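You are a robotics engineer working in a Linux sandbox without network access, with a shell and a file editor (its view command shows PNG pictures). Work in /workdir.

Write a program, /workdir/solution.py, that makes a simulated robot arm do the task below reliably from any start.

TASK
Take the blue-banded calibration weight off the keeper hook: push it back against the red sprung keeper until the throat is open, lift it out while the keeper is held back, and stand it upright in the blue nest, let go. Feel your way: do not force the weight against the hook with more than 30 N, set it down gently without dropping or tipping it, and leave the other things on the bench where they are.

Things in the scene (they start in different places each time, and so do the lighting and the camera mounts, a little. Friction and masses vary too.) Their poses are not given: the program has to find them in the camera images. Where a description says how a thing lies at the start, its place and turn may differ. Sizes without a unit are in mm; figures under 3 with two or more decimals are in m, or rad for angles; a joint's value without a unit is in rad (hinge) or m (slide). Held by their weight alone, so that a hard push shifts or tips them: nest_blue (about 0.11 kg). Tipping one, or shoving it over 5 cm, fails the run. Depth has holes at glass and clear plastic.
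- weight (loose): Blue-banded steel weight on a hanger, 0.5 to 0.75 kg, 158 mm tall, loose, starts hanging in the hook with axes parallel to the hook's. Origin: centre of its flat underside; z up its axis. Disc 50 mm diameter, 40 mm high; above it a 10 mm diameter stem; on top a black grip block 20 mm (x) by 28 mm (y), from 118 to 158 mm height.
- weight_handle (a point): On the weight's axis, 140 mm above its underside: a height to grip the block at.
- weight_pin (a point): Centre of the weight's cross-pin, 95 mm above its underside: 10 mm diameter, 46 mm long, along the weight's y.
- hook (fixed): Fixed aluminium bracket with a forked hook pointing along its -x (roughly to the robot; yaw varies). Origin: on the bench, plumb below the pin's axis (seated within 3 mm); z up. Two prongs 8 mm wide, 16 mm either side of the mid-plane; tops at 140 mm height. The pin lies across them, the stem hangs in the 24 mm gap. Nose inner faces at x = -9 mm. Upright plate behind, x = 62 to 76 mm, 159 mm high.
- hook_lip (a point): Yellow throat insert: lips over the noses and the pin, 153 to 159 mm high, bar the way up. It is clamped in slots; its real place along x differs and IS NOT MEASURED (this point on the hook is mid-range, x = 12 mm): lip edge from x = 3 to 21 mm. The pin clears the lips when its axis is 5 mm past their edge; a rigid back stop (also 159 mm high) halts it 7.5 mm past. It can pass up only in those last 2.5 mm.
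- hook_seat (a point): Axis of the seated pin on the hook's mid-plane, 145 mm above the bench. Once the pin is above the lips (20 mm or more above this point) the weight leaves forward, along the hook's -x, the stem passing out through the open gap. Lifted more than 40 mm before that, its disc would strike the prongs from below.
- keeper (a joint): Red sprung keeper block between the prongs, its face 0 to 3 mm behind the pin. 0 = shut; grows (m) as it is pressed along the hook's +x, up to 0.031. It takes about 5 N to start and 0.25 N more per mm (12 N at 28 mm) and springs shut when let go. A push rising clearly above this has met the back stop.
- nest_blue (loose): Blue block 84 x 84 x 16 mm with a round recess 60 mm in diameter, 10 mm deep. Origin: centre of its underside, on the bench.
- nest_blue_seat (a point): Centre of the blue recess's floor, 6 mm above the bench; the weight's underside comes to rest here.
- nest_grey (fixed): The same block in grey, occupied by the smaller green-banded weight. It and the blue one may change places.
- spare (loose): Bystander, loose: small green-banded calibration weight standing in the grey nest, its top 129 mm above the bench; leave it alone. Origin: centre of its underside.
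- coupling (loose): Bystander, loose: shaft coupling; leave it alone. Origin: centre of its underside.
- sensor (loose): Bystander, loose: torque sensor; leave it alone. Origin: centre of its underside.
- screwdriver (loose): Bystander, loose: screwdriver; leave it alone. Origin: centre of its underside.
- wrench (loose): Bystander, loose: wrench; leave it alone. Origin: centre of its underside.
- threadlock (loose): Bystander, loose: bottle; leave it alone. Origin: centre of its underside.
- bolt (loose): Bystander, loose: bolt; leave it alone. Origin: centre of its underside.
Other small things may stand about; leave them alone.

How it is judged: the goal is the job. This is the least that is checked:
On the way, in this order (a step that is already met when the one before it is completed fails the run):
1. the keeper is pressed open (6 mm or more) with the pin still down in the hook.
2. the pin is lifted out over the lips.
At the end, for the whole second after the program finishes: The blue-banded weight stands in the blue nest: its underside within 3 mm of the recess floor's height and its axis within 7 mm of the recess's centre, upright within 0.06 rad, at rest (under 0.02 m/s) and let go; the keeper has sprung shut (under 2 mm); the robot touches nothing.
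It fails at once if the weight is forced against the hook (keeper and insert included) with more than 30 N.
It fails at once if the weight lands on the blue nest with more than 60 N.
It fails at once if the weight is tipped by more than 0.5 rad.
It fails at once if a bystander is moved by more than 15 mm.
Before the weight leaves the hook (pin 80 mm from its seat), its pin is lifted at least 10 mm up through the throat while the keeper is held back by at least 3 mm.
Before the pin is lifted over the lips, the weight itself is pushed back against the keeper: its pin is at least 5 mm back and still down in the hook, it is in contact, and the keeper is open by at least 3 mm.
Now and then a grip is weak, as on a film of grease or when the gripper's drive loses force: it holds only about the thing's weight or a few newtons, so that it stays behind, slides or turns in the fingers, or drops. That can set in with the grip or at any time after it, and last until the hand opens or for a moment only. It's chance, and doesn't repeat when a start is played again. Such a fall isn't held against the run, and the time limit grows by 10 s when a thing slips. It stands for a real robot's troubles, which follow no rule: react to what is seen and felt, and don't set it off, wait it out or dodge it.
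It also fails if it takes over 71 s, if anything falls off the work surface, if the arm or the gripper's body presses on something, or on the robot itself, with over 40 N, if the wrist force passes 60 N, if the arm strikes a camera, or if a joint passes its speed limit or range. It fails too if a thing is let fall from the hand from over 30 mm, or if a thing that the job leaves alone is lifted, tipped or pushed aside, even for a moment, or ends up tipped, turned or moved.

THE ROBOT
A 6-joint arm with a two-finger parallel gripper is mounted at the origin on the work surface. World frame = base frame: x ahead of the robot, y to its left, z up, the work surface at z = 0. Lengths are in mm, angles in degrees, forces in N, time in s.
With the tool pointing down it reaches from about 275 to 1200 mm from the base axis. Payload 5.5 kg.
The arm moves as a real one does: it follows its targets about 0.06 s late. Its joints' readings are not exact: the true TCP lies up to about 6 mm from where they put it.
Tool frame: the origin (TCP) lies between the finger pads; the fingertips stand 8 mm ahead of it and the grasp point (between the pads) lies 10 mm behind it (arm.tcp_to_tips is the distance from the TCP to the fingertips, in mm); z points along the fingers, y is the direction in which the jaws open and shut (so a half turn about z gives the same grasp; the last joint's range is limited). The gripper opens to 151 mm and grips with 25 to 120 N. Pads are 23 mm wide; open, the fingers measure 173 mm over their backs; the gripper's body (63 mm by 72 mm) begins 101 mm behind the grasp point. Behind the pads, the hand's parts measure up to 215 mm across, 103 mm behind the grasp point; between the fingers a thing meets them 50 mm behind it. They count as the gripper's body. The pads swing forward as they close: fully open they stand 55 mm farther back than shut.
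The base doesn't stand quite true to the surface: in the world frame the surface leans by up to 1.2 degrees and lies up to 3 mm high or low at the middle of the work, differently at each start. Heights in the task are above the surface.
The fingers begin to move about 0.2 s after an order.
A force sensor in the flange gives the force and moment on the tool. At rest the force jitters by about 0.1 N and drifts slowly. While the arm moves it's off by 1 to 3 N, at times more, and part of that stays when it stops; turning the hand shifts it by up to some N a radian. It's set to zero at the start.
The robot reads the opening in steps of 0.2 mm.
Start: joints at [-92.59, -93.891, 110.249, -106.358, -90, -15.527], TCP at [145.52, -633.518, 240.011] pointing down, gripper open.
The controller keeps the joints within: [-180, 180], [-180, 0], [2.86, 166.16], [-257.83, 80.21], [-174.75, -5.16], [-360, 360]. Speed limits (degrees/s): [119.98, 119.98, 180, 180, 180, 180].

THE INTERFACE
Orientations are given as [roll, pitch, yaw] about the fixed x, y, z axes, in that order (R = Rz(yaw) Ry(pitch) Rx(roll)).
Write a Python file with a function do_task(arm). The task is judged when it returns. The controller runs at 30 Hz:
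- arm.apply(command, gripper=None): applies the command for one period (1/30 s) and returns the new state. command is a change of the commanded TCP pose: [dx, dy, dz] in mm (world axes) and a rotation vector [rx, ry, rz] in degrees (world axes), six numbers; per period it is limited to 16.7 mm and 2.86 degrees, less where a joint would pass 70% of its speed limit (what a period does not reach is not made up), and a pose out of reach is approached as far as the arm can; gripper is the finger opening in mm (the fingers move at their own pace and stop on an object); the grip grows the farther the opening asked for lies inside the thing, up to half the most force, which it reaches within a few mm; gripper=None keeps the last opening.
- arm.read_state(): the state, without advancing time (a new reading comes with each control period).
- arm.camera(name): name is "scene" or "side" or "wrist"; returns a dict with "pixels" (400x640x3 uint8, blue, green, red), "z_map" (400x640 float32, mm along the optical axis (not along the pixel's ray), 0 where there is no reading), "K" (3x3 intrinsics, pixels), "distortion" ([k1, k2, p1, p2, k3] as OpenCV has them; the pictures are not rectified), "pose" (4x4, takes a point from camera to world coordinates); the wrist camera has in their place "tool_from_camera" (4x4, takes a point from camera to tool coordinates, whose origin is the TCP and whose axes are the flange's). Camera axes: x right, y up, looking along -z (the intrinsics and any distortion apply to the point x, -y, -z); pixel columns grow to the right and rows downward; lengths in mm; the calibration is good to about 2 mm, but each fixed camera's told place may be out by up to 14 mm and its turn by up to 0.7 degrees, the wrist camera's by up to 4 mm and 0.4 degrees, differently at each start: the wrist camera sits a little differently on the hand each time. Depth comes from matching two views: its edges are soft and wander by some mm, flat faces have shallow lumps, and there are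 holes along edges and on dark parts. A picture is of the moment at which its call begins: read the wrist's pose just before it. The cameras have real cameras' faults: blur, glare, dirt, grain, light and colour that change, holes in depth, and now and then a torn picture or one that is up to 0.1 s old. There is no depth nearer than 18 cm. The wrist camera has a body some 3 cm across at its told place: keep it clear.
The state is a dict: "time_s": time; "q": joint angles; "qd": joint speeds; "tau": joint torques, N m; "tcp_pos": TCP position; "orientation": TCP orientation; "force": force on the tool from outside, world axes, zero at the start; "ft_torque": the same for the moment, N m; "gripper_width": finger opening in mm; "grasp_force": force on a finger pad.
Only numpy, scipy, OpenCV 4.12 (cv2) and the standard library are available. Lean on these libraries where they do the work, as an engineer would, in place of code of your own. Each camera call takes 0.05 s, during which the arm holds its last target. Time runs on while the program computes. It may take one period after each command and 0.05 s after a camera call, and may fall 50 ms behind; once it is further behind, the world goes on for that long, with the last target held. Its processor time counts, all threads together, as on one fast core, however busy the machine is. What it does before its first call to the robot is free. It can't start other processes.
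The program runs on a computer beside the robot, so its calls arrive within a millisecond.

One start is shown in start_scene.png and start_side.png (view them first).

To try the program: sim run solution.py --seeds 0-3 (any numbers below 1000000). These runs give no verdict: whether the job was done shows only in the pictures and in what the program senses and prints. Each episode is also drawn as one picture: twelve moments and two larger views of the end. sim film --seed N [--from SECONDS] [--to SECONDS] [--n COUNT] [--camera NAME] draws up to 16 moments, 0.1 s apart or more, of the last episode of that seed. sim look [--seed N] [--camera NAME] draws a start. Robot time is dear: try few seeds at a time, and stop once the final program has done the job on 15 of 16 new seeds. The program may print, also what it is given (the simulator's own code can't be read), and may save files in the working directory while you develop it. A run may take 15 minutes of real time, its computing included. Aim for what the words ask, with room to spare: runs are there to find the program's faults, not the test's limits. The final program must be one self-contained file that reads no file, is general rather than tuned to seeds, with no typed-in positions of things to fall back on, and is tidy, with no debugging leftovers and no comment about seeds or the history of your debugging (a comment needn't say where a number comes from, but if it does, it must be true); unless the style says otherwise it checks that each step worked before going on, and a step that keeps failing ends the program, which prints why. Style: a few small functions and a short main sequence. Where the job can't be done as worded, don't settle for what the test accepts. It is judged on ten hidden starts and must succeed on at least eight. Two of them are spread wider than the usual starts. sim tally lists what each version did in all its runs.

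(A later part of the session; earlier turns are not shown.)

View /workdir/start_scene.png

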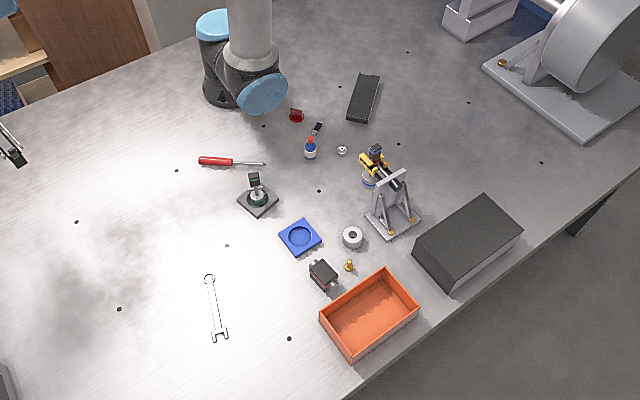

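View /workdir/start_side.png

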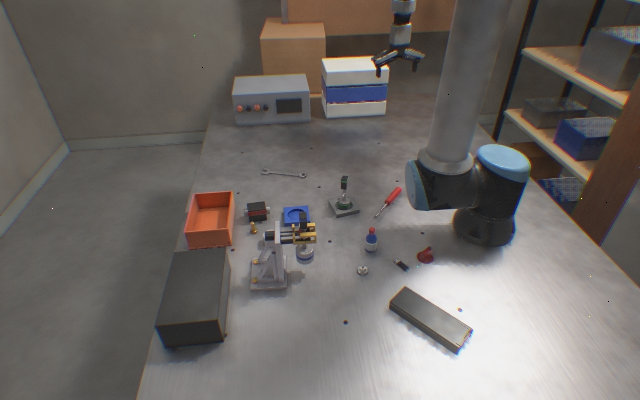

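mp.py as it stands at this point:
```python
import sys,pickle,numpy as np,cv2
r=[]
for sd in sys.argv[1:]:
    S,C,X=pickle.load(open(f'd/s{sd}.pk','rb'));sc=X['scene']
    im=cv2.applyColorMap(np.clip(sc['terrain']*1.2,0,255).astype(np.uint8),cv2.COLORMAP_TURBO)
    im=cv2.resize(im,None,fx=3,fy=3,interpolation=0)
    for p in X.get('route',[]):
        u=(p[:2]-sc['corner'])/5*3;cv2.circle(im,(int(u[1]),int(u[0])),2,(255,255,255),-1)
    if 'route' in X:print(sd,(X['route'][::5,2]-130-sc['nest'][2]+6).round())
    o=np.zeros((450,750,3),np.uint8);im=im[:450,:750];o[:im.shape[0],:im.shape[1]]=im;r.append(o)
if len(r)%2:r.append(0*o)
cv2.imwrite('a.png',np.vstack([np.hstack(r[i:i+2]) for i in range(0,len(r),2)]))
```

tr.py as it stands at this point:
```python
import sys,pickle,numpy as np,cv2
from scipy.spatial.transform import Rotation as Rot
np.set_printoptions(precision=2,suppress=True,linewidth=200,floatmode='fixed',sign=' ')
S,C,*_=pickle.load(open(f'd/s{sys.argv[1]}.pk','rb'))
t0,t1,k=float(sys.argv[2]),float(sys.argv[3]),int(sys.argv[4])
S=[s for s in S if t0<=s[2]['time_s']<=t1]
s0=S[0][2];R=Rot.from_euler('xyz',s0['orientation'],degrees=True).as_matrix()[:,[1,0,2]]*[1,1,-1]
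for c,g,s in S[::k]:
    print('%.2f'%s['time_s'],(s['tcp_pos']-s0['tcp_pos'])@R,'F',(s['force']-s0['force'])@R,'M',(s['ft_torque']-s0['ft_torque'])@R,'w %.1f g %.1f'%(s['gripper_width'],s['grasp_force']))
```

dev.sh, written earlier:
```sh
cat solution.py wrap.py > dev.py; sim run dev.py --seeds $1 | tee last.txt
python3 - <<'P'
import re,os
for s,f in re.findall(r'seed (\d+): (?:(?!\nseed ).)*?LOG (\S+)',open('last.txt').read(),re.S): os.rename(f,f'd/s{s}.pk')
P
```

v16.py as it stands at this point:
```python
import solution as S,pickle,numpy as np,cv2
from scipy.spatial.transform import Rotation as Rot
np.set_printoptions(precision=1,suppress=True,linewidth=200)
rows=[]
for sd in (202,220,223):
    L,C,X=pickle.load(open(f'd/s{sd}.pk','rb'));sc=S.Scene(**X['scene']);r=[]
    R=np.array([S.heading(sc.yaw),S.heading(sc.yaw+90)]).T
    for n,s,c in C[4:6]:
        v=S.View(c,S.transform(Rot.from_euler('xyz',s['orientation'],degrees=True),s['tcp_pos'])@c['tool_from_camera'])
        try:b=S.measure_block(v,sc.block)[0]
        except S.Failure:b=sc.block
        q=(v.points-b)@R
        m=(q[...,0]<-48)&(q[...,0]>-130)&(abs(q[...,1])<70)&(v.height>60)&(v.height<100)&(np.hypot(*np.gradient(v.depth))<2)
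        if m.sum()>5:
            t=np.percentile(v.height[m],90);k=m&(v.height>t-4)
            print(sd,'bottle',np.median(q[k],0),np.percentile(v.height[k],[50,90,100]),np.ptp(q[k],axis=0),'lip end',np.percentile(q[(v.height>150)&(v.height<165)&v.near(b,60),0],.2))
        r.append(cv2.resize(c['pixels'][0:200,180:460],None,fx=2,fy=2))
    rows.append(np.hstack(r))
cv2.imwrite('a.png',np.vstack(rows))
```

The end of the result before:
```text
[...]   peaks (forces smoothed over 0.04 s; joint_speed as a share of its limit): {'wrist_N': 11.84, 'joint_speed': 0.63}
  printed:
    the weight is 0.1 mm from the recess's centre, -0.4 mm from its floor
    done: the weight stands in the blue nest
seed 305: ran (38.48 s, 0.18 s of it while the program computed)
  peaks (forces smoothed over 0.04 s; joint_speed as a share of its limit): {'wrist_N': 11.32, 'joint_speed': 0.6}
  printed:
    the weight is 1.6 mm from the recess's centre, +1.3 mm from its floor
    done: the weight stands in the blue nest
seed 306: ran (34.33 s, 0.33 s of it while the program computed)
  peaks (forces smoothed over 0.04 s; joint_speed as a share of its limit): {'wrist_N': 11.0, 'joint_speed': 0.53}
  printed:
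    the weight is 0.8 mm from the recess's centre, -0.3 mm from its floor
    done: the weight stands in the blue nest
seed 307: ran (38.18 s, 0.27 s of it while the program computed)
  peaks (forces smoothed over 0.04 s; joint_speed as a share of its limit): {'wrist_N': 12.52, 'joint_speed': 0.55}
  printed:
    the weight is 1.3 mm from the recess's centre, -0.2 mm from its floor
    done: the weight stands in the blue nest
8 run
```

```bash
cd /workdir; sim run solution.py --seeds 308-315 | grep -v drawn; python3 - <<'E'
import cv2,numpy as np,glob,os
r=[]
for s in range(300,316):
    im=cv2.imread(max(glob.glob(f'pics/film_*_{s}.png'),key=os.path.getmtime))
    r.append(np.hstack([im[30:200,60:260],im[480:650,960:1160],im[700:870,220:390]]))
cv2.imwrite('a.png',np.vstack([np.hstack(r[i:i+2]) for i in range(0,16,2)]))
E
```

View /workdir/a.png

```text
seed 308: ran (40.93 s, 0.28 s of it while the program computed)
  peaks (forces smoothed over 0.04 s; joint_speed as a share of its limit): {'wrist_N': 14.22, 'joint_speed': 0.68}
  printed:
    the weight is 0.7 mm from the recess's centre, +0.6 mm from its floor
    done: the weight stands in the blue nest
seed 309: ran (40.4 s, 0.23 s of it while the program computed)
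  peaks (forces smoothed over 0.04 s; joint_speed as a share of its limit): {'wrist_N': 15.3, 'joint_speed': 0.59}
  printed:
    the weight is 1.4 mm from the recess's centre, +0.4 mm from its floor
    done: the weight stands in the blue nest
seed 310: ran (41.03 s, 0.34 s of it while the program computed)
  peaks (forces smoothed over 0.04 s; joint_speed as a share of its limit): {'wrist_N': 12.45, 'joint_speed': 0.62}
  printed:
    the weight is 0.7 mm from the recess's centre, -0.0 mm from its floor
    done: the weight stands in the blue nest
seed 311: ran (37.62 s, 0.38 s of it while the program computed)
  peaks (forces smoothed over 0.04 s; joint_speed as a share of its limit): {'wrist_N': 12.27, 'joint_speed': 0.59}
  printed:
    the weight is 1.1 mm from the recess's centre, -0.2 mm from its floor
    done: the weight stands in the blue nest
seed 312: ran (38.87 s, 0.23 s of it while the program computed)
  peaks (forces smoothed over 0.04 s; joint_speed as a share of its limit): {'wrist_N': 14.85, 'joint_speed': 0.61}
  printed:
    the weight is 1.5 mm from the recess's centre, +0.2 mm from its floor
    done: the weight stands in the blue nest
seed 313: ran (37.46 s, 0.11 s of it while the program computed)
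  peaks (forces smoothed over 0.04 s; joint_speed as a share of its limit): {'wrist_N': 14.45, 'joint_speed': 0.54}
  printed:
    the weight is 1.6 mm from the recess's centre, -1.0 mm from its floor
    done: the weight stands in the blue nest
seed 314: ran (44.82 s, 0.33 s of it while the program computed)
  peaks (forces smoothed over 0.04 s; joint_speed as a share of its limit): {'wrist_N': 14.42, 'joint_speed': 0.6}
  printed:
    the weight is 1.6 mm from the recess's centre, -0.3 mm from its floor
    done: the weight stands in the blue nest
seed 315: ran (40.32 s, 0.23 s of it while the program computed)
  peaks (forces smoothed over 0.04 s; joint_speed as a share of its limit): {'wrist_N': 13.52, 'joint_speed': 0.63}
  printed:
    the weight is 0.8 mm from the recess's centre, -0.4 mm from its floor
    done: the weight stands in the blue nest
8 run
```

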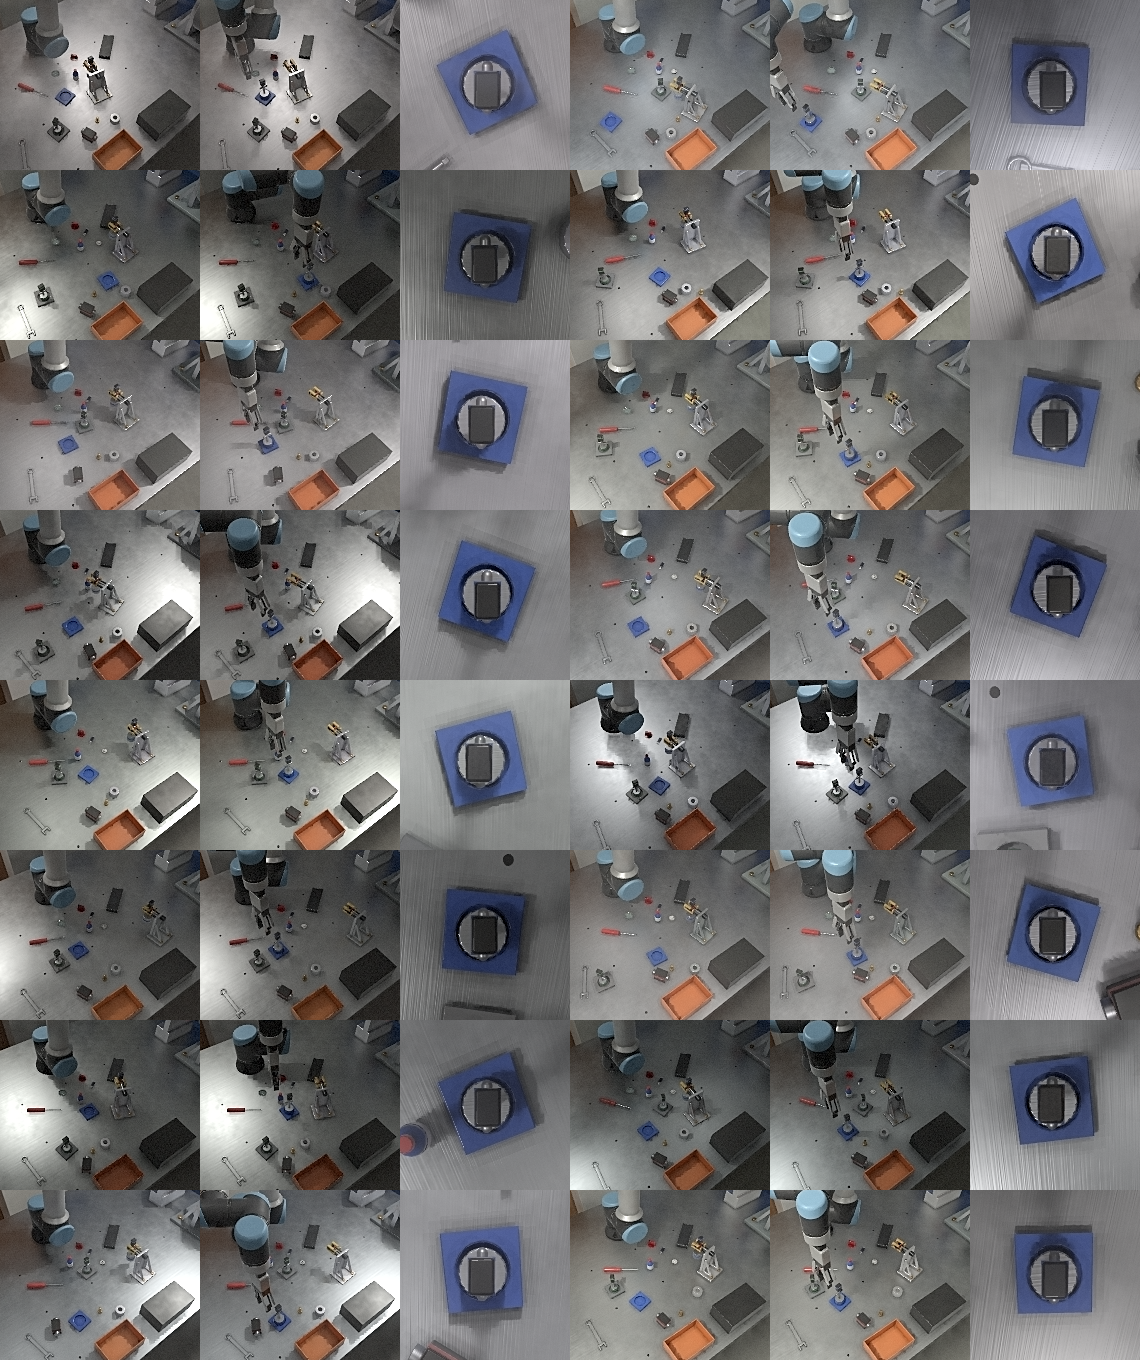

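```bash
cd /workdir; sim tally solution.py; sed -n '1,36p;/the steps/,$p' solution.py; wc -l solution.py; mkdir -p dev; mv v*.py grab*.py base.py ut.py tr.py im.py mp.py inj.py wrap.py dev.py dev.sh devi.sh a.png b.png l.txt last.txt d dev/; ls
```

```text
version 1, grab.py: 8 runs, on seeds 0-7; peak wrist force 0 N, highest fall 0 mm, largest shift of a thing to be left alone 0 mm
version 2, grab2.py: 4 runs, on seeds 0-3; peak wrist force 5 N, highest fall 0 mm, largest shift of a thing to be left alone 0 mm
version 3, dev.py: 4 runs, on seeds 0-3; peak wrist force 21 N, highest fall 0 mm, largest shift of a thing to be left alone 0 mm
version 4, dev.py: 4 runs, on seeds 4-7; peak wrist force 14 N, highest fall 0 mm, largest shift of a thing to be left alone 0 mm
version 5, dev.py: 4 runs, on seeds 8-11; peak wrist force 15 N, highest fall 33 mm, largest shift of a thing to be left alone 0 mm
version 6, dev.py: 4 runs, on seeds 8-9,11-12; peak wrist force 15 N, highest fall 11 mm, largest shift of a thing to be left alone 0 mm
version 7, solution.py: 8 runs, on seeds 100-107; peak wrist force 17 N, highest fall 0 mm, largest shift of a thing to be left alone 0 mm
version 8, dev.py: 1 runs, on seeds 106; peak wrist force 2 N, highest fall 0 mm, largest shift of a thing to be left alone 0 mm
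version 9, grab.py: 32 runs, on seeds 200-231; peak wrist force 0 N, highest fall 0 mm, largest shift of a thing to be left alone 0 mm
version 10, dev.py: 3 runs, on seeds 202,220,223; peak wrist force 5 N, highest fall 0 mm, largest shift of a thing to be left alone 0 mm
version 11, dev.py: 4 runs, on seeds 106,202,220,223; peak wrist force 15 N, highest fall 0 mm, largest shift of a thing to be left alone 0 mm
version 12, solution.py as it stands: 16 runs, on seeds 300-315; peak wrist force 15 N, highest fall 0 mm, largest shift of a thing to be left alone 2 mm
"""Take the calibration weight off the keeper hook and stand it in the blue nest.

The fixed cameras give rough places, the wrist camera exact ones, and the back stop and the nest's
floor are found by touch. Units: mm, degrees, N, s. Heights are above the bench.
"""
from dataclasses import dataclass
from itertools import count

import cv2
import numpy as np
from scipy import ndimage
from scipy.sparse import csgraph, csr_matrix
from scipy.spatial.transform import Rotation

RATE = 30
WEIGHT_TALL, DISC_TALL, DISC_RADIUS = 158, 40, 25
HUNG_TOP, LIP_TOP = 208, 159        # top of the hanging weight; top of the lips
NEST_TOP, NEST_FLOOR, NEST_SIDE = 16, 6, 84
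GRIP_DEPTH = 28                     # TCP below the weight's top
HANG = WEIGHT_TALL - GRIP_DEPTH     # TCP above the weight's underside
OPEN, SHUT = 44, 8                  # finger openings asked for around the 20 mm block
PIN_LEVER = 0.41                    # m from the force sensor to the pin of the held weight
LIFT = 38                           # nearly as high as the prongs allow, to pass over things in front of the hook
EXIT = 88                           # forward from the seat until well clear of the lips
CLEARANCE = 15                      # under the carried weight: if it slides, it lands while still between the pads
LOOK_Z, TRAVEL_Z = 260, 320
CELL, BARE = 5, 6                   # grid of the obstacle map; below this height it is bare bench
UNSEEN = 120                        # height assumed for what the map does not show


class Failure(Exception):
    """A step did not work; the message says why."""


@dataclass
class Scene:
# ---------------------------------------------------------------- the steps

def sight_hook(robot, block, yaw):
    view = robot.view()
    block = measure_block(view, block)[0]
    return view, block, measure_yaw(view, block, yaw)


def survey_hook(robot, block, yaw):
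    """Measure the hook from two opposite hand turns; their disagreement is the camera's mounting error."""
    sights, views = [], []
    for jaw_yaw in (yaw + 180, yaw + 359):
        robot.look_at(block + 20 * heading(yaw), jaw_yaw)
        view, block, yaw = retry(lambda: sight_hook(robot, block, yaw))
        sights.append((block, yaw, view.up))
        views.append(view)
    blocks, yaws, ups = map(np.array, zip(*sights))
    if np.ptp(yaws) > 2 or np.linalg.norm(blocks[1] - blocks[0]) > 16:
        raise Failure("the two views of the hook disagree")
    tilt = Rotation.align_vectors([ups.mean(0)], [ups[1]])[0]
    tool = transform(robot.rot, robot.pos)
    robot.camera_fix = np.linalg.inv(tool) @ transform(tilt, blocks.mean(0) - tilt.apply(blocks[1])) @ tool
    return blocks.mean(0), yaws.mean(), unit(ups.mean(0)), views


def survey(robot):
    """Find the hook and the nest, and map what stands between them."""
    block, yaw = retry(lambda: spot_hook([robot.view("scene"), robot.view("side")]))
    nest = retry(lambda: spot_nest([robot.view("scene"), robot.view("side")]))
    robot.move(np.r_[robot.pos[:2], TRAVEL_Z], 150)
    block, yaw, up, views = survey_hook(robot, block, yaw)
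    for xy in np.linspace(block[:2], nest, int(np.linalg.norm(nest - block[:2]) / 200) + 2)[1:]:
        robot.look_at(xy, yaw)
        views.append(robot.view())
    nest = retry(lambda: measure_nest(robot.view(), nest))
    return Scene(block, yaw, up, nest, *map_terrain(views, [block[:2], nest[:2]]))


def grip(robot, scene, block, yaw):
    """Take the block by its broad faces, so that a push on the keeper cannot turn it in the fingers."""
    robot.move(block + 30 * scene.up, 250, tool_down(yaw, scene.up), OPEN)
    for _ in range(2 * RATE):
        if abs(robot.state["gripper_width"] - OPEN) > 3:
            robot.step()
    robot.tare()
    if robot.move(block - GRIP_DEPTH * scene.up, 45, until=lambda: robot.support() > 8):
        raise Failure("the fingers met something on the way down")
    robot.tare()
    robot.rest(0.7, SHUT)
    if robot.weak() or robot.state["gripper_width"] > 25:
        raise Failure("the grip did not take")


def check_hold(robot):
    load = -robot.rest(0.25)[2]
    if robot.weak() or load < 2.5 or robot.in_hand(measure_slide, 0) > 4:
        raise Failure("the weight is slipping in the fingers")


def push_to_stop(robot, back):
    """Press the keeper back until the force leaves the spring's gentle slope, then ease off the stop."""
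    start, forces = robot.pos, [0.0] * 8

    def at_stop():
        forces.append(robot.resistance())
        on_spring = forces[-8] > 3.5 and (robot.pos - start) @ back > 6.5
        return robot.weak() or forces[-1] > 18 or (on_spring and forces[-1] > forces[-8] + 2.5)

    if not robot.creep(back, 36, 4.5, at_stop):
        raise Failure("no back stop was felt")
    if robot.weak():
        raise Failure("the grip gave way against the keeper")
    robot.move(robot.pos - 1.1 * back, 5)


def lift_through_throat(robot, up, goal):
    def hindered():
        return robot.weak() or robot.support() < -18

    if robot.creep(up, 7, 5, hindered) or robot.creep(up, (goal - robot.pos) @ up, 20, hindered):
        raise Failure("the weight did not come up through the throat")


def rehang(robot, seat, back, up):
    """Rest the weight on the prongs or the lips again and let the keeper shut."""
    robot.creep(-up, (robot.pos - seat) @ up, 12, lambda: robot.support() > 2)
    robot.creep(-back, (robot.pos - seat) @ back, 15, lambda: robot.resistance() < -5)


def unhook(robot, scene):
    """Push back, lift and come forward, until the weight hangs free in front of the hook."""
    back, up, start = robot.rot.apply([0, 1, 0]), scene.up, robot.pos
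    seat = scene.block - GRIP_DEPTH * up
    over_lips = start + (LIFT - (start - seat) @ up) * up
    try:
        if (start - seat) @ up < 10:
            robot.move(start + 2.2 * up, 5)
            check_hold(robot)
            push_to_stop(robot, back)
        lift_through_throat(robot, up, over_lips)
        check_hold(robot)
        if robot.move(over_lips, 20, until=lambda: robot.weak() or robot.resistance() < -5):
            raise Failure("the weight did not come forward over the lips")
        check_hold(robot)
        if robot.move(seat + LIFT * up - EXIT * back, 90, until=lambda: robot.resistance() < -8):
            raise Failure("the weight caught on its way out of the hook")
    except Failure:
        rehang(robot, start, back, up)
        raise


def lower(robot, up, gap):
    """Lower the weight through about `gap` until it is borne; returns how much too early that was."""
    def borne():
        return robot.empty() or robot.support() > 4

    start = robot.pos
    robot.tare()
    if not robot.move(start - max(gap - 13, 0) * up, 35, until=borne):
        robot.tare()
    while robot.creep(-up, gap + 8 - (start - robot.pos) @ up, 9, borne):
        if robot.empty() or robot.rest(0.2)[2] > 3:
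            break
    return gap - (start - robot.pos) @ up


def carry(robot, scene):
    """Take the weight to above the nest; if the grip weakens, put it down at the next bare place."""
    periods, slide = count(1), 0

    def must_stop():
        nonlocal slide
        unloaded = robot.support() > -2
        if next(periods) % (3 if unloaded else 12) == 0:
            slide = robot.in_hand(measure_slide, slide)
        bare = terrain_at(scene, robot.pos[:2])[0] < BARE
        return robot.empty() or slide > CLEARANCE or (bare and (robot.weak() or slide > 6))

    if robot.move(plan_route(scene, robot.pos - HANG * scene.up), 90, until=must_stop):
        if not robot.empty():
            lower(robot, scene.up, robot.pos[2] - tcp_over(scene, robot.pos[None, :2], slide)[0, 2])
        raise Failure("the grip gave way while carrying")


def place(robot, scene):
    """Centre the disc, as seen in the hand, over the recess and set it down."""
    robot.rest(0.2)
    offset = scene.nest - robot.pos - robot.rot.apply(robot.in_hand(measure_underside, [0, 0, HANG]))
    gap = -offset @ scene.up
    robot.move(robot.pos + offset + gap * scene.up, 40)
    early = lower(robot, scene.up, gap)
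    if abs(early) > 6:
        raise Failure(f"the weight did not meet the recess floor where it should ({early:+.0f} mm)")


def let_go(robot, scene, yaw):
    """Open the hand, rise, and see where the weight has come to be."""
    robot.rest(0.7, OPEN)
    here = robot.pos
    robot.look_at(here, yaw, max(here[2] + 50, LOOK_Z))
    block, block_yaw = retry(lambda: measure_block(robot.view(), here))
    return block, yaw + (block_yaw - yaw + 90) % 180 - 90


def in_nest(robot, scene, block):
    """Whether the weight stands in the recess; the nest is measured anew, as it may have been nudged."""
    if np.linalg.norm(block[:2] - scene.nest[:2]) > 70:
        return False
    scene.nest = retry(lambda: measure_nest(robot.view(), scene.nest))
    miss = block - WEIGHT_TALL * scene.up - scene.nest
    print(f"the weight is {np.hypot(*miss[:2]):.1f} mm from the recess's centre, {miss[2]:+.1f} mm from its floor")
    return np.hypot(*miss[:2]) < 7 and abs(miss[2]) < 3


def move_weight(robot, scene):
    block, yaw = scene.block, scene.yaw
    for _ in range(5):
        on_hook = (block - scene.block) @ scene.up > -15
        yaw = scene.yaw if on_hook else yaw
        try:
            grip(robot, scene, block, yaw)
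            if on_hook:
                unhook(robot, scene)
            carry(robot, scene)
            place(robot, scene)
        except Failure as why:
            print(f"{robot.state['time_s']:.1f} s: {why}")
        block, yaw = let_go(robot, scene, yaw)
        if in_nest(robot, scene, block):
            return
    raise Failure("the weight is still not in the nest after five tries")


def do_task(arm):
    robot = Robot(arm)
    try:
        move_weight(robot, survey(robot))
        print("done: the weight stands in the blue nest")
    except Failure as why:
        print("stopped:", why)
611 solution.py
dev
pics
solution.py
start_scene.png
start_side.png
```

```bash
cd /workdir; mv dev/d dev/wrap.py dev/tr.py dev/mp.py .; python3 - <<'E'
import cv2,numpy as np,glob,os
r=[]
for s in range(300,316):
    im=cv2.imread(max(glob.glob(f'pics/film_*_{s}.png'),key=os.path.getmtime))
    r.append(cv2.resize(im[840:1080,780:1080],None,fx=1.4,fy=1.4))
cv2.imwrite('a.png',np.vstack([np.hstack(r[i:i+4]) for i in range(0,16,4)]))
E
```

View /workdir/a.png

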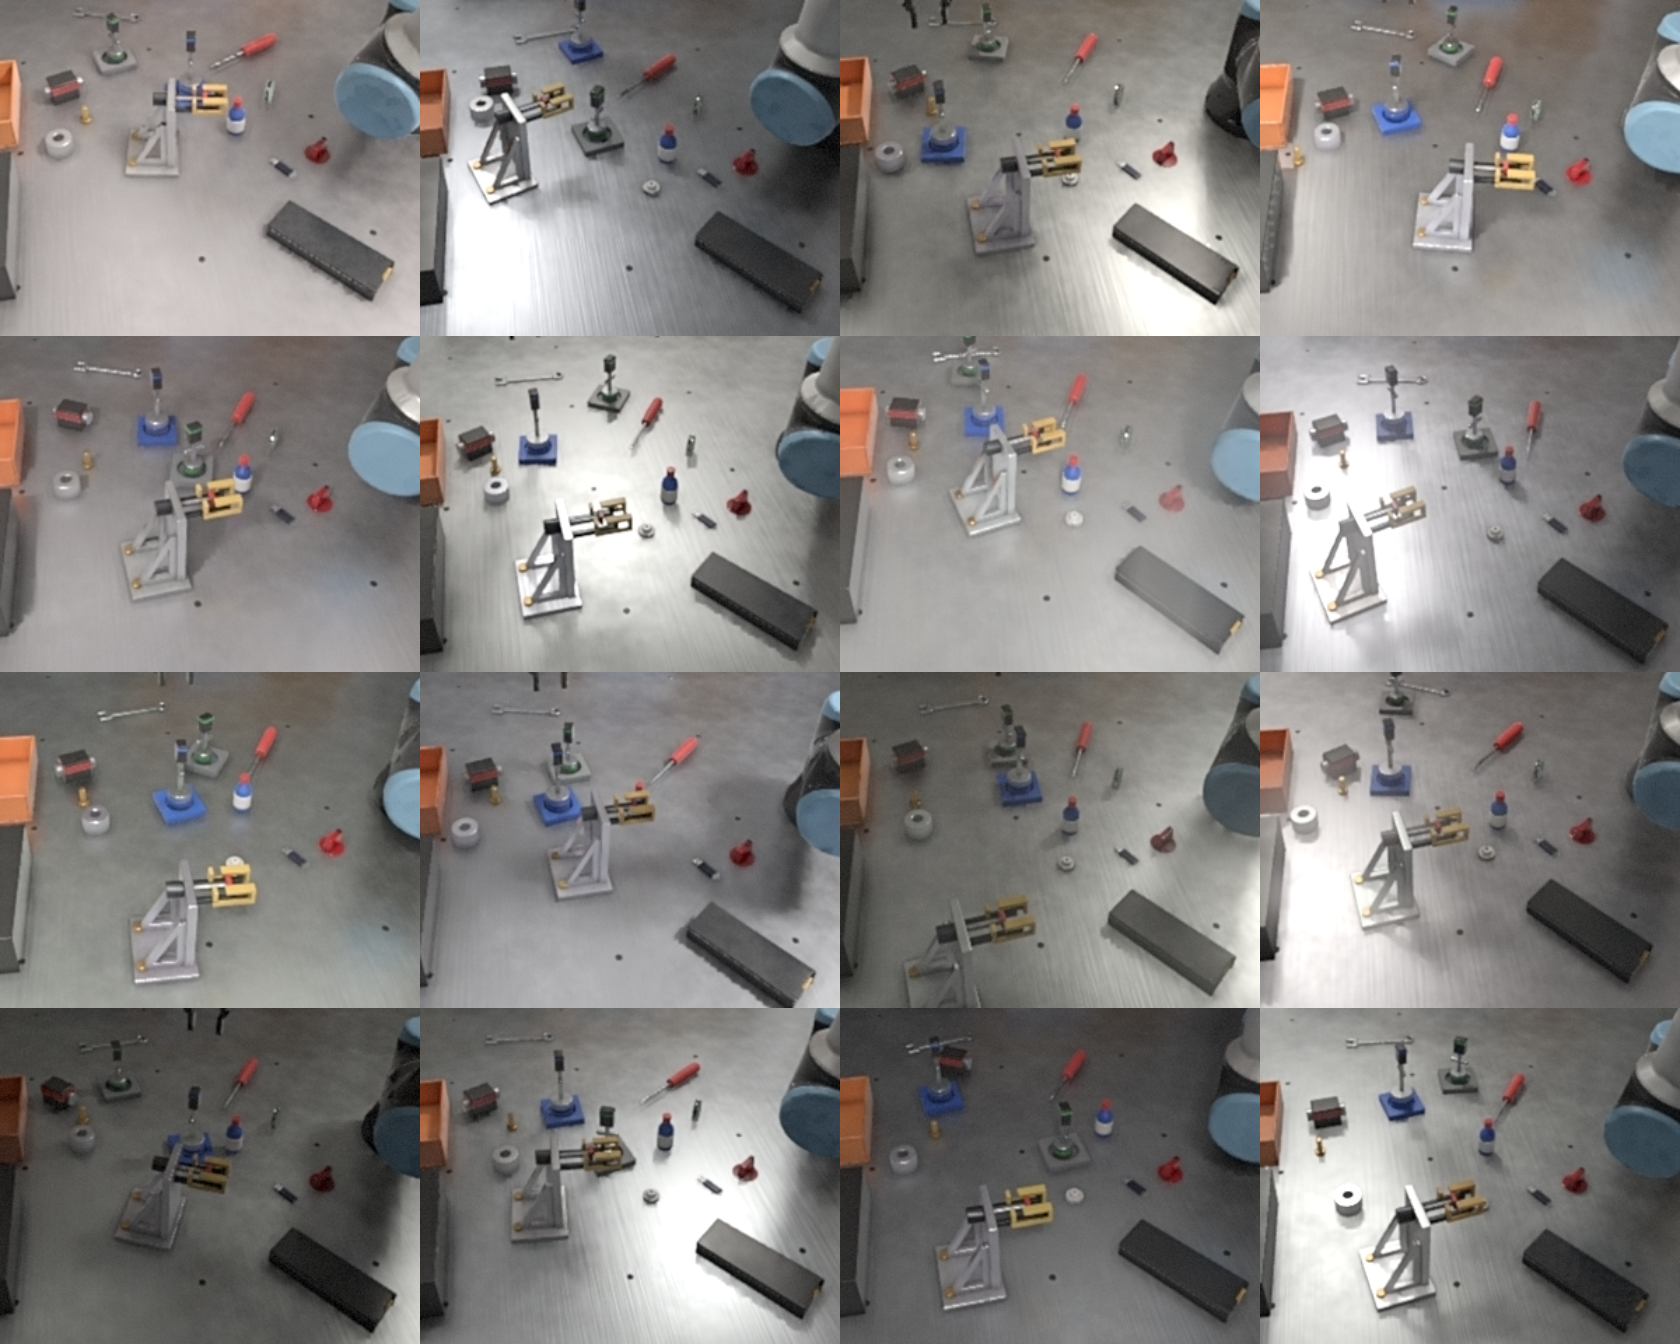

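```bash
cd /workdir; for s in 300 301 306; do (cat solution.py wrap.py; echo "# $s") > t$s.py; sim run t$s.py --seeds $s > o$s.txt; mv $(grep -o 'd/L[0-9]*.pk' o$s.txt) d/s$s.pk; grep survey o$s.txt; done; sim tally | tail -3; sed -i 's/(202,220,223)/(300,301,306)/; s/>-130/>-170/; s/height<100/height<135/' dev/v16.py; PYTHONPATH=. python3 dev/v16.py; python3 mp.py 300 301 306
```

View /workdir/a.png

```text
    survey@8.9  | grip@12.6  | push_to_stop@18.6 F7.8 | unhook@24.1  | plan_route@24.1  | carry@28.5  | measure_underside@28.8 [  0.1   0.8 131.9] | lower@31.7 0.7 | in_nest@34.0 [-0.6  1.1  0.3]
    survey@9.9  | grip@14.2  | push_to_stop@18.3 F7.7 | unhook@23.4  | plan_route@23.4  | carry@29.5  | measure_underside@29.8 [  0.1  -0.3 130.5] | lower@32.7 0.4 | in_nest@35.0 [-0.2  1.5  0.1]
    survey@9.3  | grip@13.2  | push_to_stop@17.2 F7.7 | unhook@22.3  | plan_route@22.3  | carry@27.3  | measure_underside@27.6 [  1.1  -0.2 130. ] | lower@30.6 -0.5 | in_nest@32.9 [ 0.9 -2.4 -0.5]
version 13, t300.py: 1 runs, on seeds 300; peak wrist force 20 N, highest fall 0 mm, largest shift of a thing to be left alone 0 mm
version 14, t301.py: 1 runs, on seeds 301; peak wrist force 11 N, highest fall 0 mm, largest shift of a thing to be left alone 2 mm
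version 15, t306.py: 1 runs, on seeds 306; peak wrist force 11 N, highest fall 0 mm, largest shift of a thing to be left alone 0 mm
300 [ 52.  52.  68. 101. 101. 101. 101.  81.  33.  35.  35.  36.  36.]
301 [147. 147. 147. 146. 115.  34.  21.  18.  18.  18.  18.  28.  34.  34.
  34.  34.  34.]
306 [106. 106. 106.  53.  21.  21.  20.  20.  19.  21.  33.  34.  34.  34.
  34.]
Traceback (most recent call last):
  File "/workdir/dev/v16.py", line 1, in <module>
    import solution as S,pickle,numpy as np,cv2
  File "/workdir/solution.py", line 9, in <module>
    import cv2
ModuleNotFoundError: No module named 'cv2'
```

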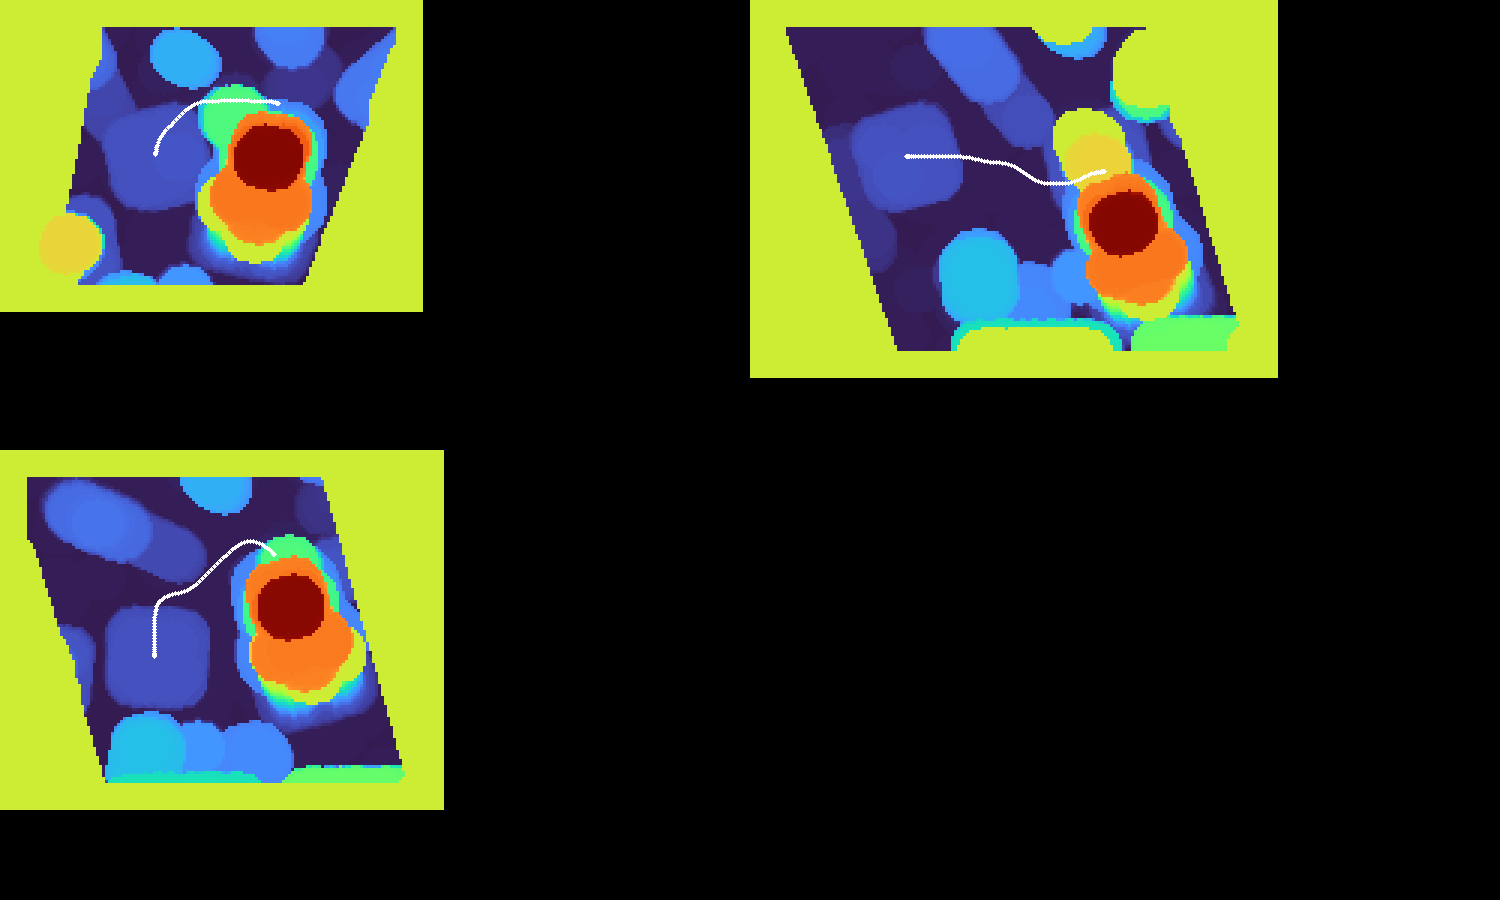

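```bash
cd /workdir; cp dev/v16.py .; python3 v16.py; cat o300.txt; python3 tr.py 300 11.9 24.3 5 | cut -c1-105
```

```text
300 bottle [-55.7 -67.3] [85.1 86.2 86.7] [12.1  7.1] lip end -31.053344943536818
300 bottle [-54.4 -67.4] [85.1 86.  86.7] [12.8  6.8] lip end -27.967476469520488
301 bottle [-106.8   -8.4] [129.2 130.3 132.1] [25.9 24.5] lip end -40.01211369630122
301 bottle [-106.3   -6.8] [128.6 129.7 131.4] [24.4 23.6] lip end -40.39772647591883
306 bottle [-66.2  16.4] [84.6 85.9 87. ] [12.8 10.5] lip end -39.40822835365846
306 bottle [-64.9  16.1] [85.1 86.2 87.9] [12.  12.8] lip end -38.618309335537454
seed 300: ran (35.35 s, 0.33 s of it while the program computed)
  peaks (forces smoothed over 0.04 s; joint_speed as a share of its limit): {'wrist_N': 19.65, 'joint_speed': 0.55}
  printed:
    the weight is 1.2 mm from the recess's centre, +0.3 mm from its floor
    done: the weight stands in the blue nest
    survey@8.9  | grip@12.6  | push_to_stop@18.6 F7.8 | unhook@24.1  | plan_route@24.1  | carry@28.5  | measure_underside@28.8 [  0.1   0.8 131.9] | lower@31.7 0.7 | in_nest@34.0 [-0.6  1.1  0.3]
    LOG d/L5114249776.pk
seed 300 drawn, picture: /workdir/pics/film_93_300.png
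1 run
11.93 [ 0.00  0.00  0.00] F [ 0.00  0.00  0.00] M [ 0.00  0.00  0.00] w 44.0 g 0.0
12.09 [ 0.00 -0.00  0.00] F [-0.09 -0.17 -0.15] M [ 0.00 -0.00 -0.01] w 40.2 g 0.0
12.26 [ 0.23 -0.01  0.33] F [-2.48 -0.06  5.42] M [ 0.04  1.03  0.00] w 18.3 g 60.5
12.43 [ 0.24 -0.00  0.33] F [-1.48  0.07  4.58] M [ 0.03  0.49  0.01] w 18.3 g 60.4
12.59 [ 0.23 -0.00  0.33] F [-1.49 -0.17  4.46] M [ 0.04  0.47  0.00] w 18.3 g 60.4
12.76 [ 0.00  0.00  0.55] F [ 0.36  0.06 -3.17] M [ 0.01 -0.25 -0.00] w 18.3 g 59.0
12.93 [-0.17  0.01  1.48] F [-0.16  0.07 -3.70] M [ 0.00 -0.20 -0.01] w 18.3 g 56.9
13.09 [-0.13  0.00  2.03] F [ 0.77  0.24 -3.56] M [ 0.00 -0.24 -0.01] w 18.1 g 59.8
13.26 [-0.13  0.00  2.02] F [ 0.75  0.21 -3.37] M [ 0.02 -0.25 -0.00] w 18.1 g 59.8
13.47 [ 0.16  0.01  2.00] F [-0.61  0.14 -1.93] M [ 0.01  0.40  0.00] w 18.1 g 60.2
13.64 [ 0.76  0.01  1.97] F [-5.64  0.59  1.82] M [-0.03  2.16 -0.01] w 18.1 g 60.7
13.81 [ 1.36  0.02  1.96] F [-7.12  0.61  2.60] M [-0.05  2.75 -0.03] w 18.1 g 61.0
13.97 [ 2.11  0.02  1.96] F [-7.05  0.43  2.85] M [-0.04  2.80 -0.01] w 18.1 g 61.0
14.14 [ 2.85  0.02  1.96] F [-6.91  0.46  3.46] M [-0.03  3.01 -0.02] w 18.1 g 61.0
14.31 [ 3.58  0.02  1.96] F [-7.24  0.43  3.72] M [-0.04  3.06 -0.02] w 18.1 g 61.0
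14.47 [ 4.32  0.03  1.95] F [-7.70  0.51  3.62] M [-0.05  3.15 -0.01] w 18.1 g 61.0
14.64 [ 5.04  0.03  1.95] F [-7.90  0.26  4.18] M [-0.05  3.33 -0.02] w 18.1 g 61.1
14.81 [ 5.78  0.03  1.95] F [-8.04  0.11  3.53] M [-0.04  3.41 -0.01] w 18.1 g 61.1
14.97 [ 6.52  0.03  1.95] F [-8.25 -0.19  4.16] M [-0.03  3.51 -0.01] w 18.1 g 61.1
15.14 [ 7.26  0.03  1.94] F [-8.87 -0.14  4.23] M [-0.04  3.57 -0.01] w 18.1 g 61.2
15.31 [ 7.99  0.03  1.94] F [-8.57  0.13  4.61] M [-0.06  3.68 -0.01] w 18.1 g 61.2
15.47 [ 8.73  0.03  1.94] F [-8.90 -0.05  4.52] M [-0.05  3.77 -0.00] w 18.1 g 61.2
15.64 [ 9.47  0.03  1.93] F [-9.26 -0.14  4.32] M [-0.05  3.84 -0.01] w 18.1 g 61.3
15.81 [ 10.21   0.03   1.93] F [-9.40 -0.15  4.85] M [-0.05  3.92  0.00] w 18.1 g 61.3
15.97 [ 10.94   0.03   1.93] F [-9.35  0.19  6.07] M [-0.07  4.06 -0.01] w 18.1 g 61.3
16.14 [ 11.68   0.03   1.93] F [-9.55 -0.01  5.54] M [-0.07  4.12  0.00] w 18.1 g 61.3
16.31 [ 12.42   0.03   1.93] F [-9.91 -0.10  6.01] M [-0.06  4.21 -0.00] w 18.1 g 61.4
16.48 [ 13.16   0.03   1.92] F [-10.14  -0.40   6.11] M [-0.07  4.29  0.01] w 18.1 g 61.4
16.64 [ 13.90   0.03   1.92] F [-10.46  -0.36   6.37] M [-0.07  4.37  0.01] w 18.1 g 61.4
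16.81 [ 14.63   0.03   1.92] F [-10.17  -0.27   6.32] M [-0.07  4.48 -0.00] w 18.1 g 61.4
16.98 [ 15.37   0.03   1.92] F [-10.70   0.02   6.83] M [-0.08  4.57 -0.01] w 18.1 g 61.5
17.14 [ 16.11   0.03   1.92] F [-11.23  -0.49   6.66] M [-0.08  4.64 -0.00] w 18.1 g 61.5
17.31 [ 16.85   0.03   1.91] F [-11.08   0.08   6.86] M [-0.08  4.72 -0.01] w 18.1 g 61.5
17.48 [ 17.58   0.03   1.91] F [-11.26   0.19   6.46] M [-0.08  4.82 -0.02] w 18.1 g 61.5
17.64 [ 18.32   0.03   1.91] F [-11.55  -0.50   7.17] M [-0.08  4.91  0.00] w 18.1 g 61.5
17.81 [ 19.06   0.03   1.91] F [-11.61  -0.63   7.83] M [-0.08  5.00  0.01] w 18.1 g 61.6
17.98 [ 19.80   0.03   1.90] F [-11.67  -0.74   7.64] M [-0.08  5.09  0.01] w 18.1 g 61.6
18.14 [ 20.54   0.03   1.90] F [-11.99  -0.69   7.64] M [-0.09  5.16  0.01] w 18.1 g 61.6
18.31 [ 20.98   0.03   1.89] F [-16.06  -0.53  11.37] M [-0.12  6.77  0.03] w 18.1 g 62.1
18.48 [ 20.60   0.02   1.89] F [-9.04 -0.62  4.34] M [-0.11  3.87  0.01] w 18.1 g 61.4
18.64 [ 20.25   0.01   1.96] F [-7.67 -0.68  0.51] M [-0.12  3.27  0.00] w 18.1 g 60.9
18.81 [ 19.63   0.03   2.14] F [-8.19 -0.73 -5.81] M [-0.13  3.70  0.01] w 18.1 g 59.8
18.98 [ 19.07   0.06   2.39] F [ -9.44  -0.87 -10.06] M [-0.11  3.96  0.01] w 17.9 g 60.1
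19.14 [ 19.02   0.08   3.15] F [-9.18 -0.54 -9.46] M [-0.00  3.93  0.00] w 17.9 g 60.1
19.31 [ 19.02   0.09   3.98] F [ -9.09  -0.25 -10.14] M [ 0.01  3.93  0.01] w 17.9 g 60.1
19.48 [ 19.02   0.09   4.81] F [-9.04 -0.46 -9.79] M [ 0.02  3.94  0.01] w 17.9 g 60.1
19.64 [ 19.03   0.09   5.65] F [ -8.82  -0.09 -10.23] M [ 0.02  3.94 -0.00] w 17.9 g 60.1
19.81 [ 19.03   0.09   6.48] F [ -8.84  -0.04 -10.09] M [ 0.02  3.95 -0.00] w 17.9 g 60.1
19.98 [ 19.03   0.09   7.31] F [ -8.83   0.13 -10.46] M [ 0.01  3.93  0.00] w 17.9 g 60.1
20.14 [ 19.01   0.09   9.91] F [-8.77 -0.07 -9.78] M [ 0.01  3.96 -0.00] w 17.9 g 60.1
20.31 [ 19.04   0.09  13.29] F [ -9.20  -0.44 -10.45] M [ 0.03  3.95  0.01] w 17.9 g 60.1
20.48 [ 19.07   0.09  16.65] F [-9.30 -0.08 -9.90] M [ 0.02  4.01  0.01] w 17.9 g 60.1
20.64 [ 19.06   0.09  19.97] F [ -9.43  -0.34 -10.15] M [ 0.02  4.02 -0.00] w 17.9 g 60.1
20.81 [ 19.07   0.09  23.30] F [-9.08 -0.81 -9.41] M [ 0.02  4.06  0.01] w 17.9 g 60.1
20.98 [ 19.08   0.09  26.63] F [-8.18 -0.06 -9.70] M [ 0.02  4.08  0.01] w 17.9 g 60.1
21.14 [ 19.08   0.08  29.97] F [ -8.72  -0.32 -10.27] M [ 0.01  4.09 -0.00] w 17.9 g 60.1
21.31 [ 19.09   0.08  33.30] F [-8.56  0.35 -9.76] M [ 0.00  4.11 -0.00] w 17.9 g 60.1
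21.48 [ 19.19   0.08  36.26] F [-9.27  0.95 -9.24] M [ 0.00  4.07 -0.02] w 17.9 g 60.1
21.64 [ 19.19   0.08  36.33] F [-9.16  1.08 -8.72] M [-0.00  4.13 -0.03] w 17.9 g 60.2
21.86 [ 18.84   0.08  36.34] F [-8.73  0.97 -8.75] M [ 0.01  4.00 -0.03] w 17.9 g 60.3
22.02 [ 16.40   0.08  36.34] F [-7.74  0.39 -9.04] M [ 0.02  3.74 -0.00] w 17.9 g 60.3
22.19 [ 12.25   0.07  36.41] F [-6.49 -0.02 -8.97] M [ 0.03  3.30  0.02] w 17.9 g 60.4
22.36 [  7.35   0.07  36.57] F [-5.03 -0.29 -8.98] M [ 0.03  2.80  0.02] w 17.9 g 60.5
22.52 [  2.83   0.07  36.72] F [-4.23 -0.51 -8.64] M [ 0.03  2.37  0.01] w 17.9 g 60.6
22.69 [  0.29   0.04  37.20] F [ 0.68 -1.34 -8.04] M [ 0.03 -0.12  0.04] w 17.9 g 60.9
22.86 [-0.55  0.03 37.35] F [ 1.02 -0.69 -8.09] M [ 0.02 -0.02  0.03] w 17.9 g 60.9
23.02 [-0.53  0.02 37.35] F [ 1.21 -0.55 -7.90] M [ 0.02 -0.03  0.02] w 17.9 g 60.9
23.24 [-2.25 -0.00 37.36] F [ 2.05  0.21 -8.11] M [ 0.00 -0.35 -0.00] w 17.9 g 60.9
23.41 [-13.81  -0.00  37.35] F [ 1.66 -0.59 -7.24] M [ 0.02 -0.25  0.02] w 17.9 g 60.9
23.57 [-33.67   0.01  37.35] F [ 1.79 -0.35 -8.47] M [ 0.01 -0.11  0.01] w 17.9 g 60.9
23.74 [-56.43   0.03  37.35] F [-0.42  0.28 -8.32] M [ 0.02  0.03  0.00] w 17.9 g 60.9
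23.91 [-75.99   0.04  37.36] F [ 0.26  0.21 -8.14] M [ 0.01  0.20  0.01] w 17.9 g 60.9
24.07 [-87.11   0.05  37.36] F [ 0.16  0.31 -7.98] M [ 0.02  0.29  0.00] w 17.9 g 60.9
24.24 [-88.50   0.06  36.97] F [ 1.63 -0.28 -7.59] M [ 0.01 -0.02  0.02] w 17.9 g 60.9
```

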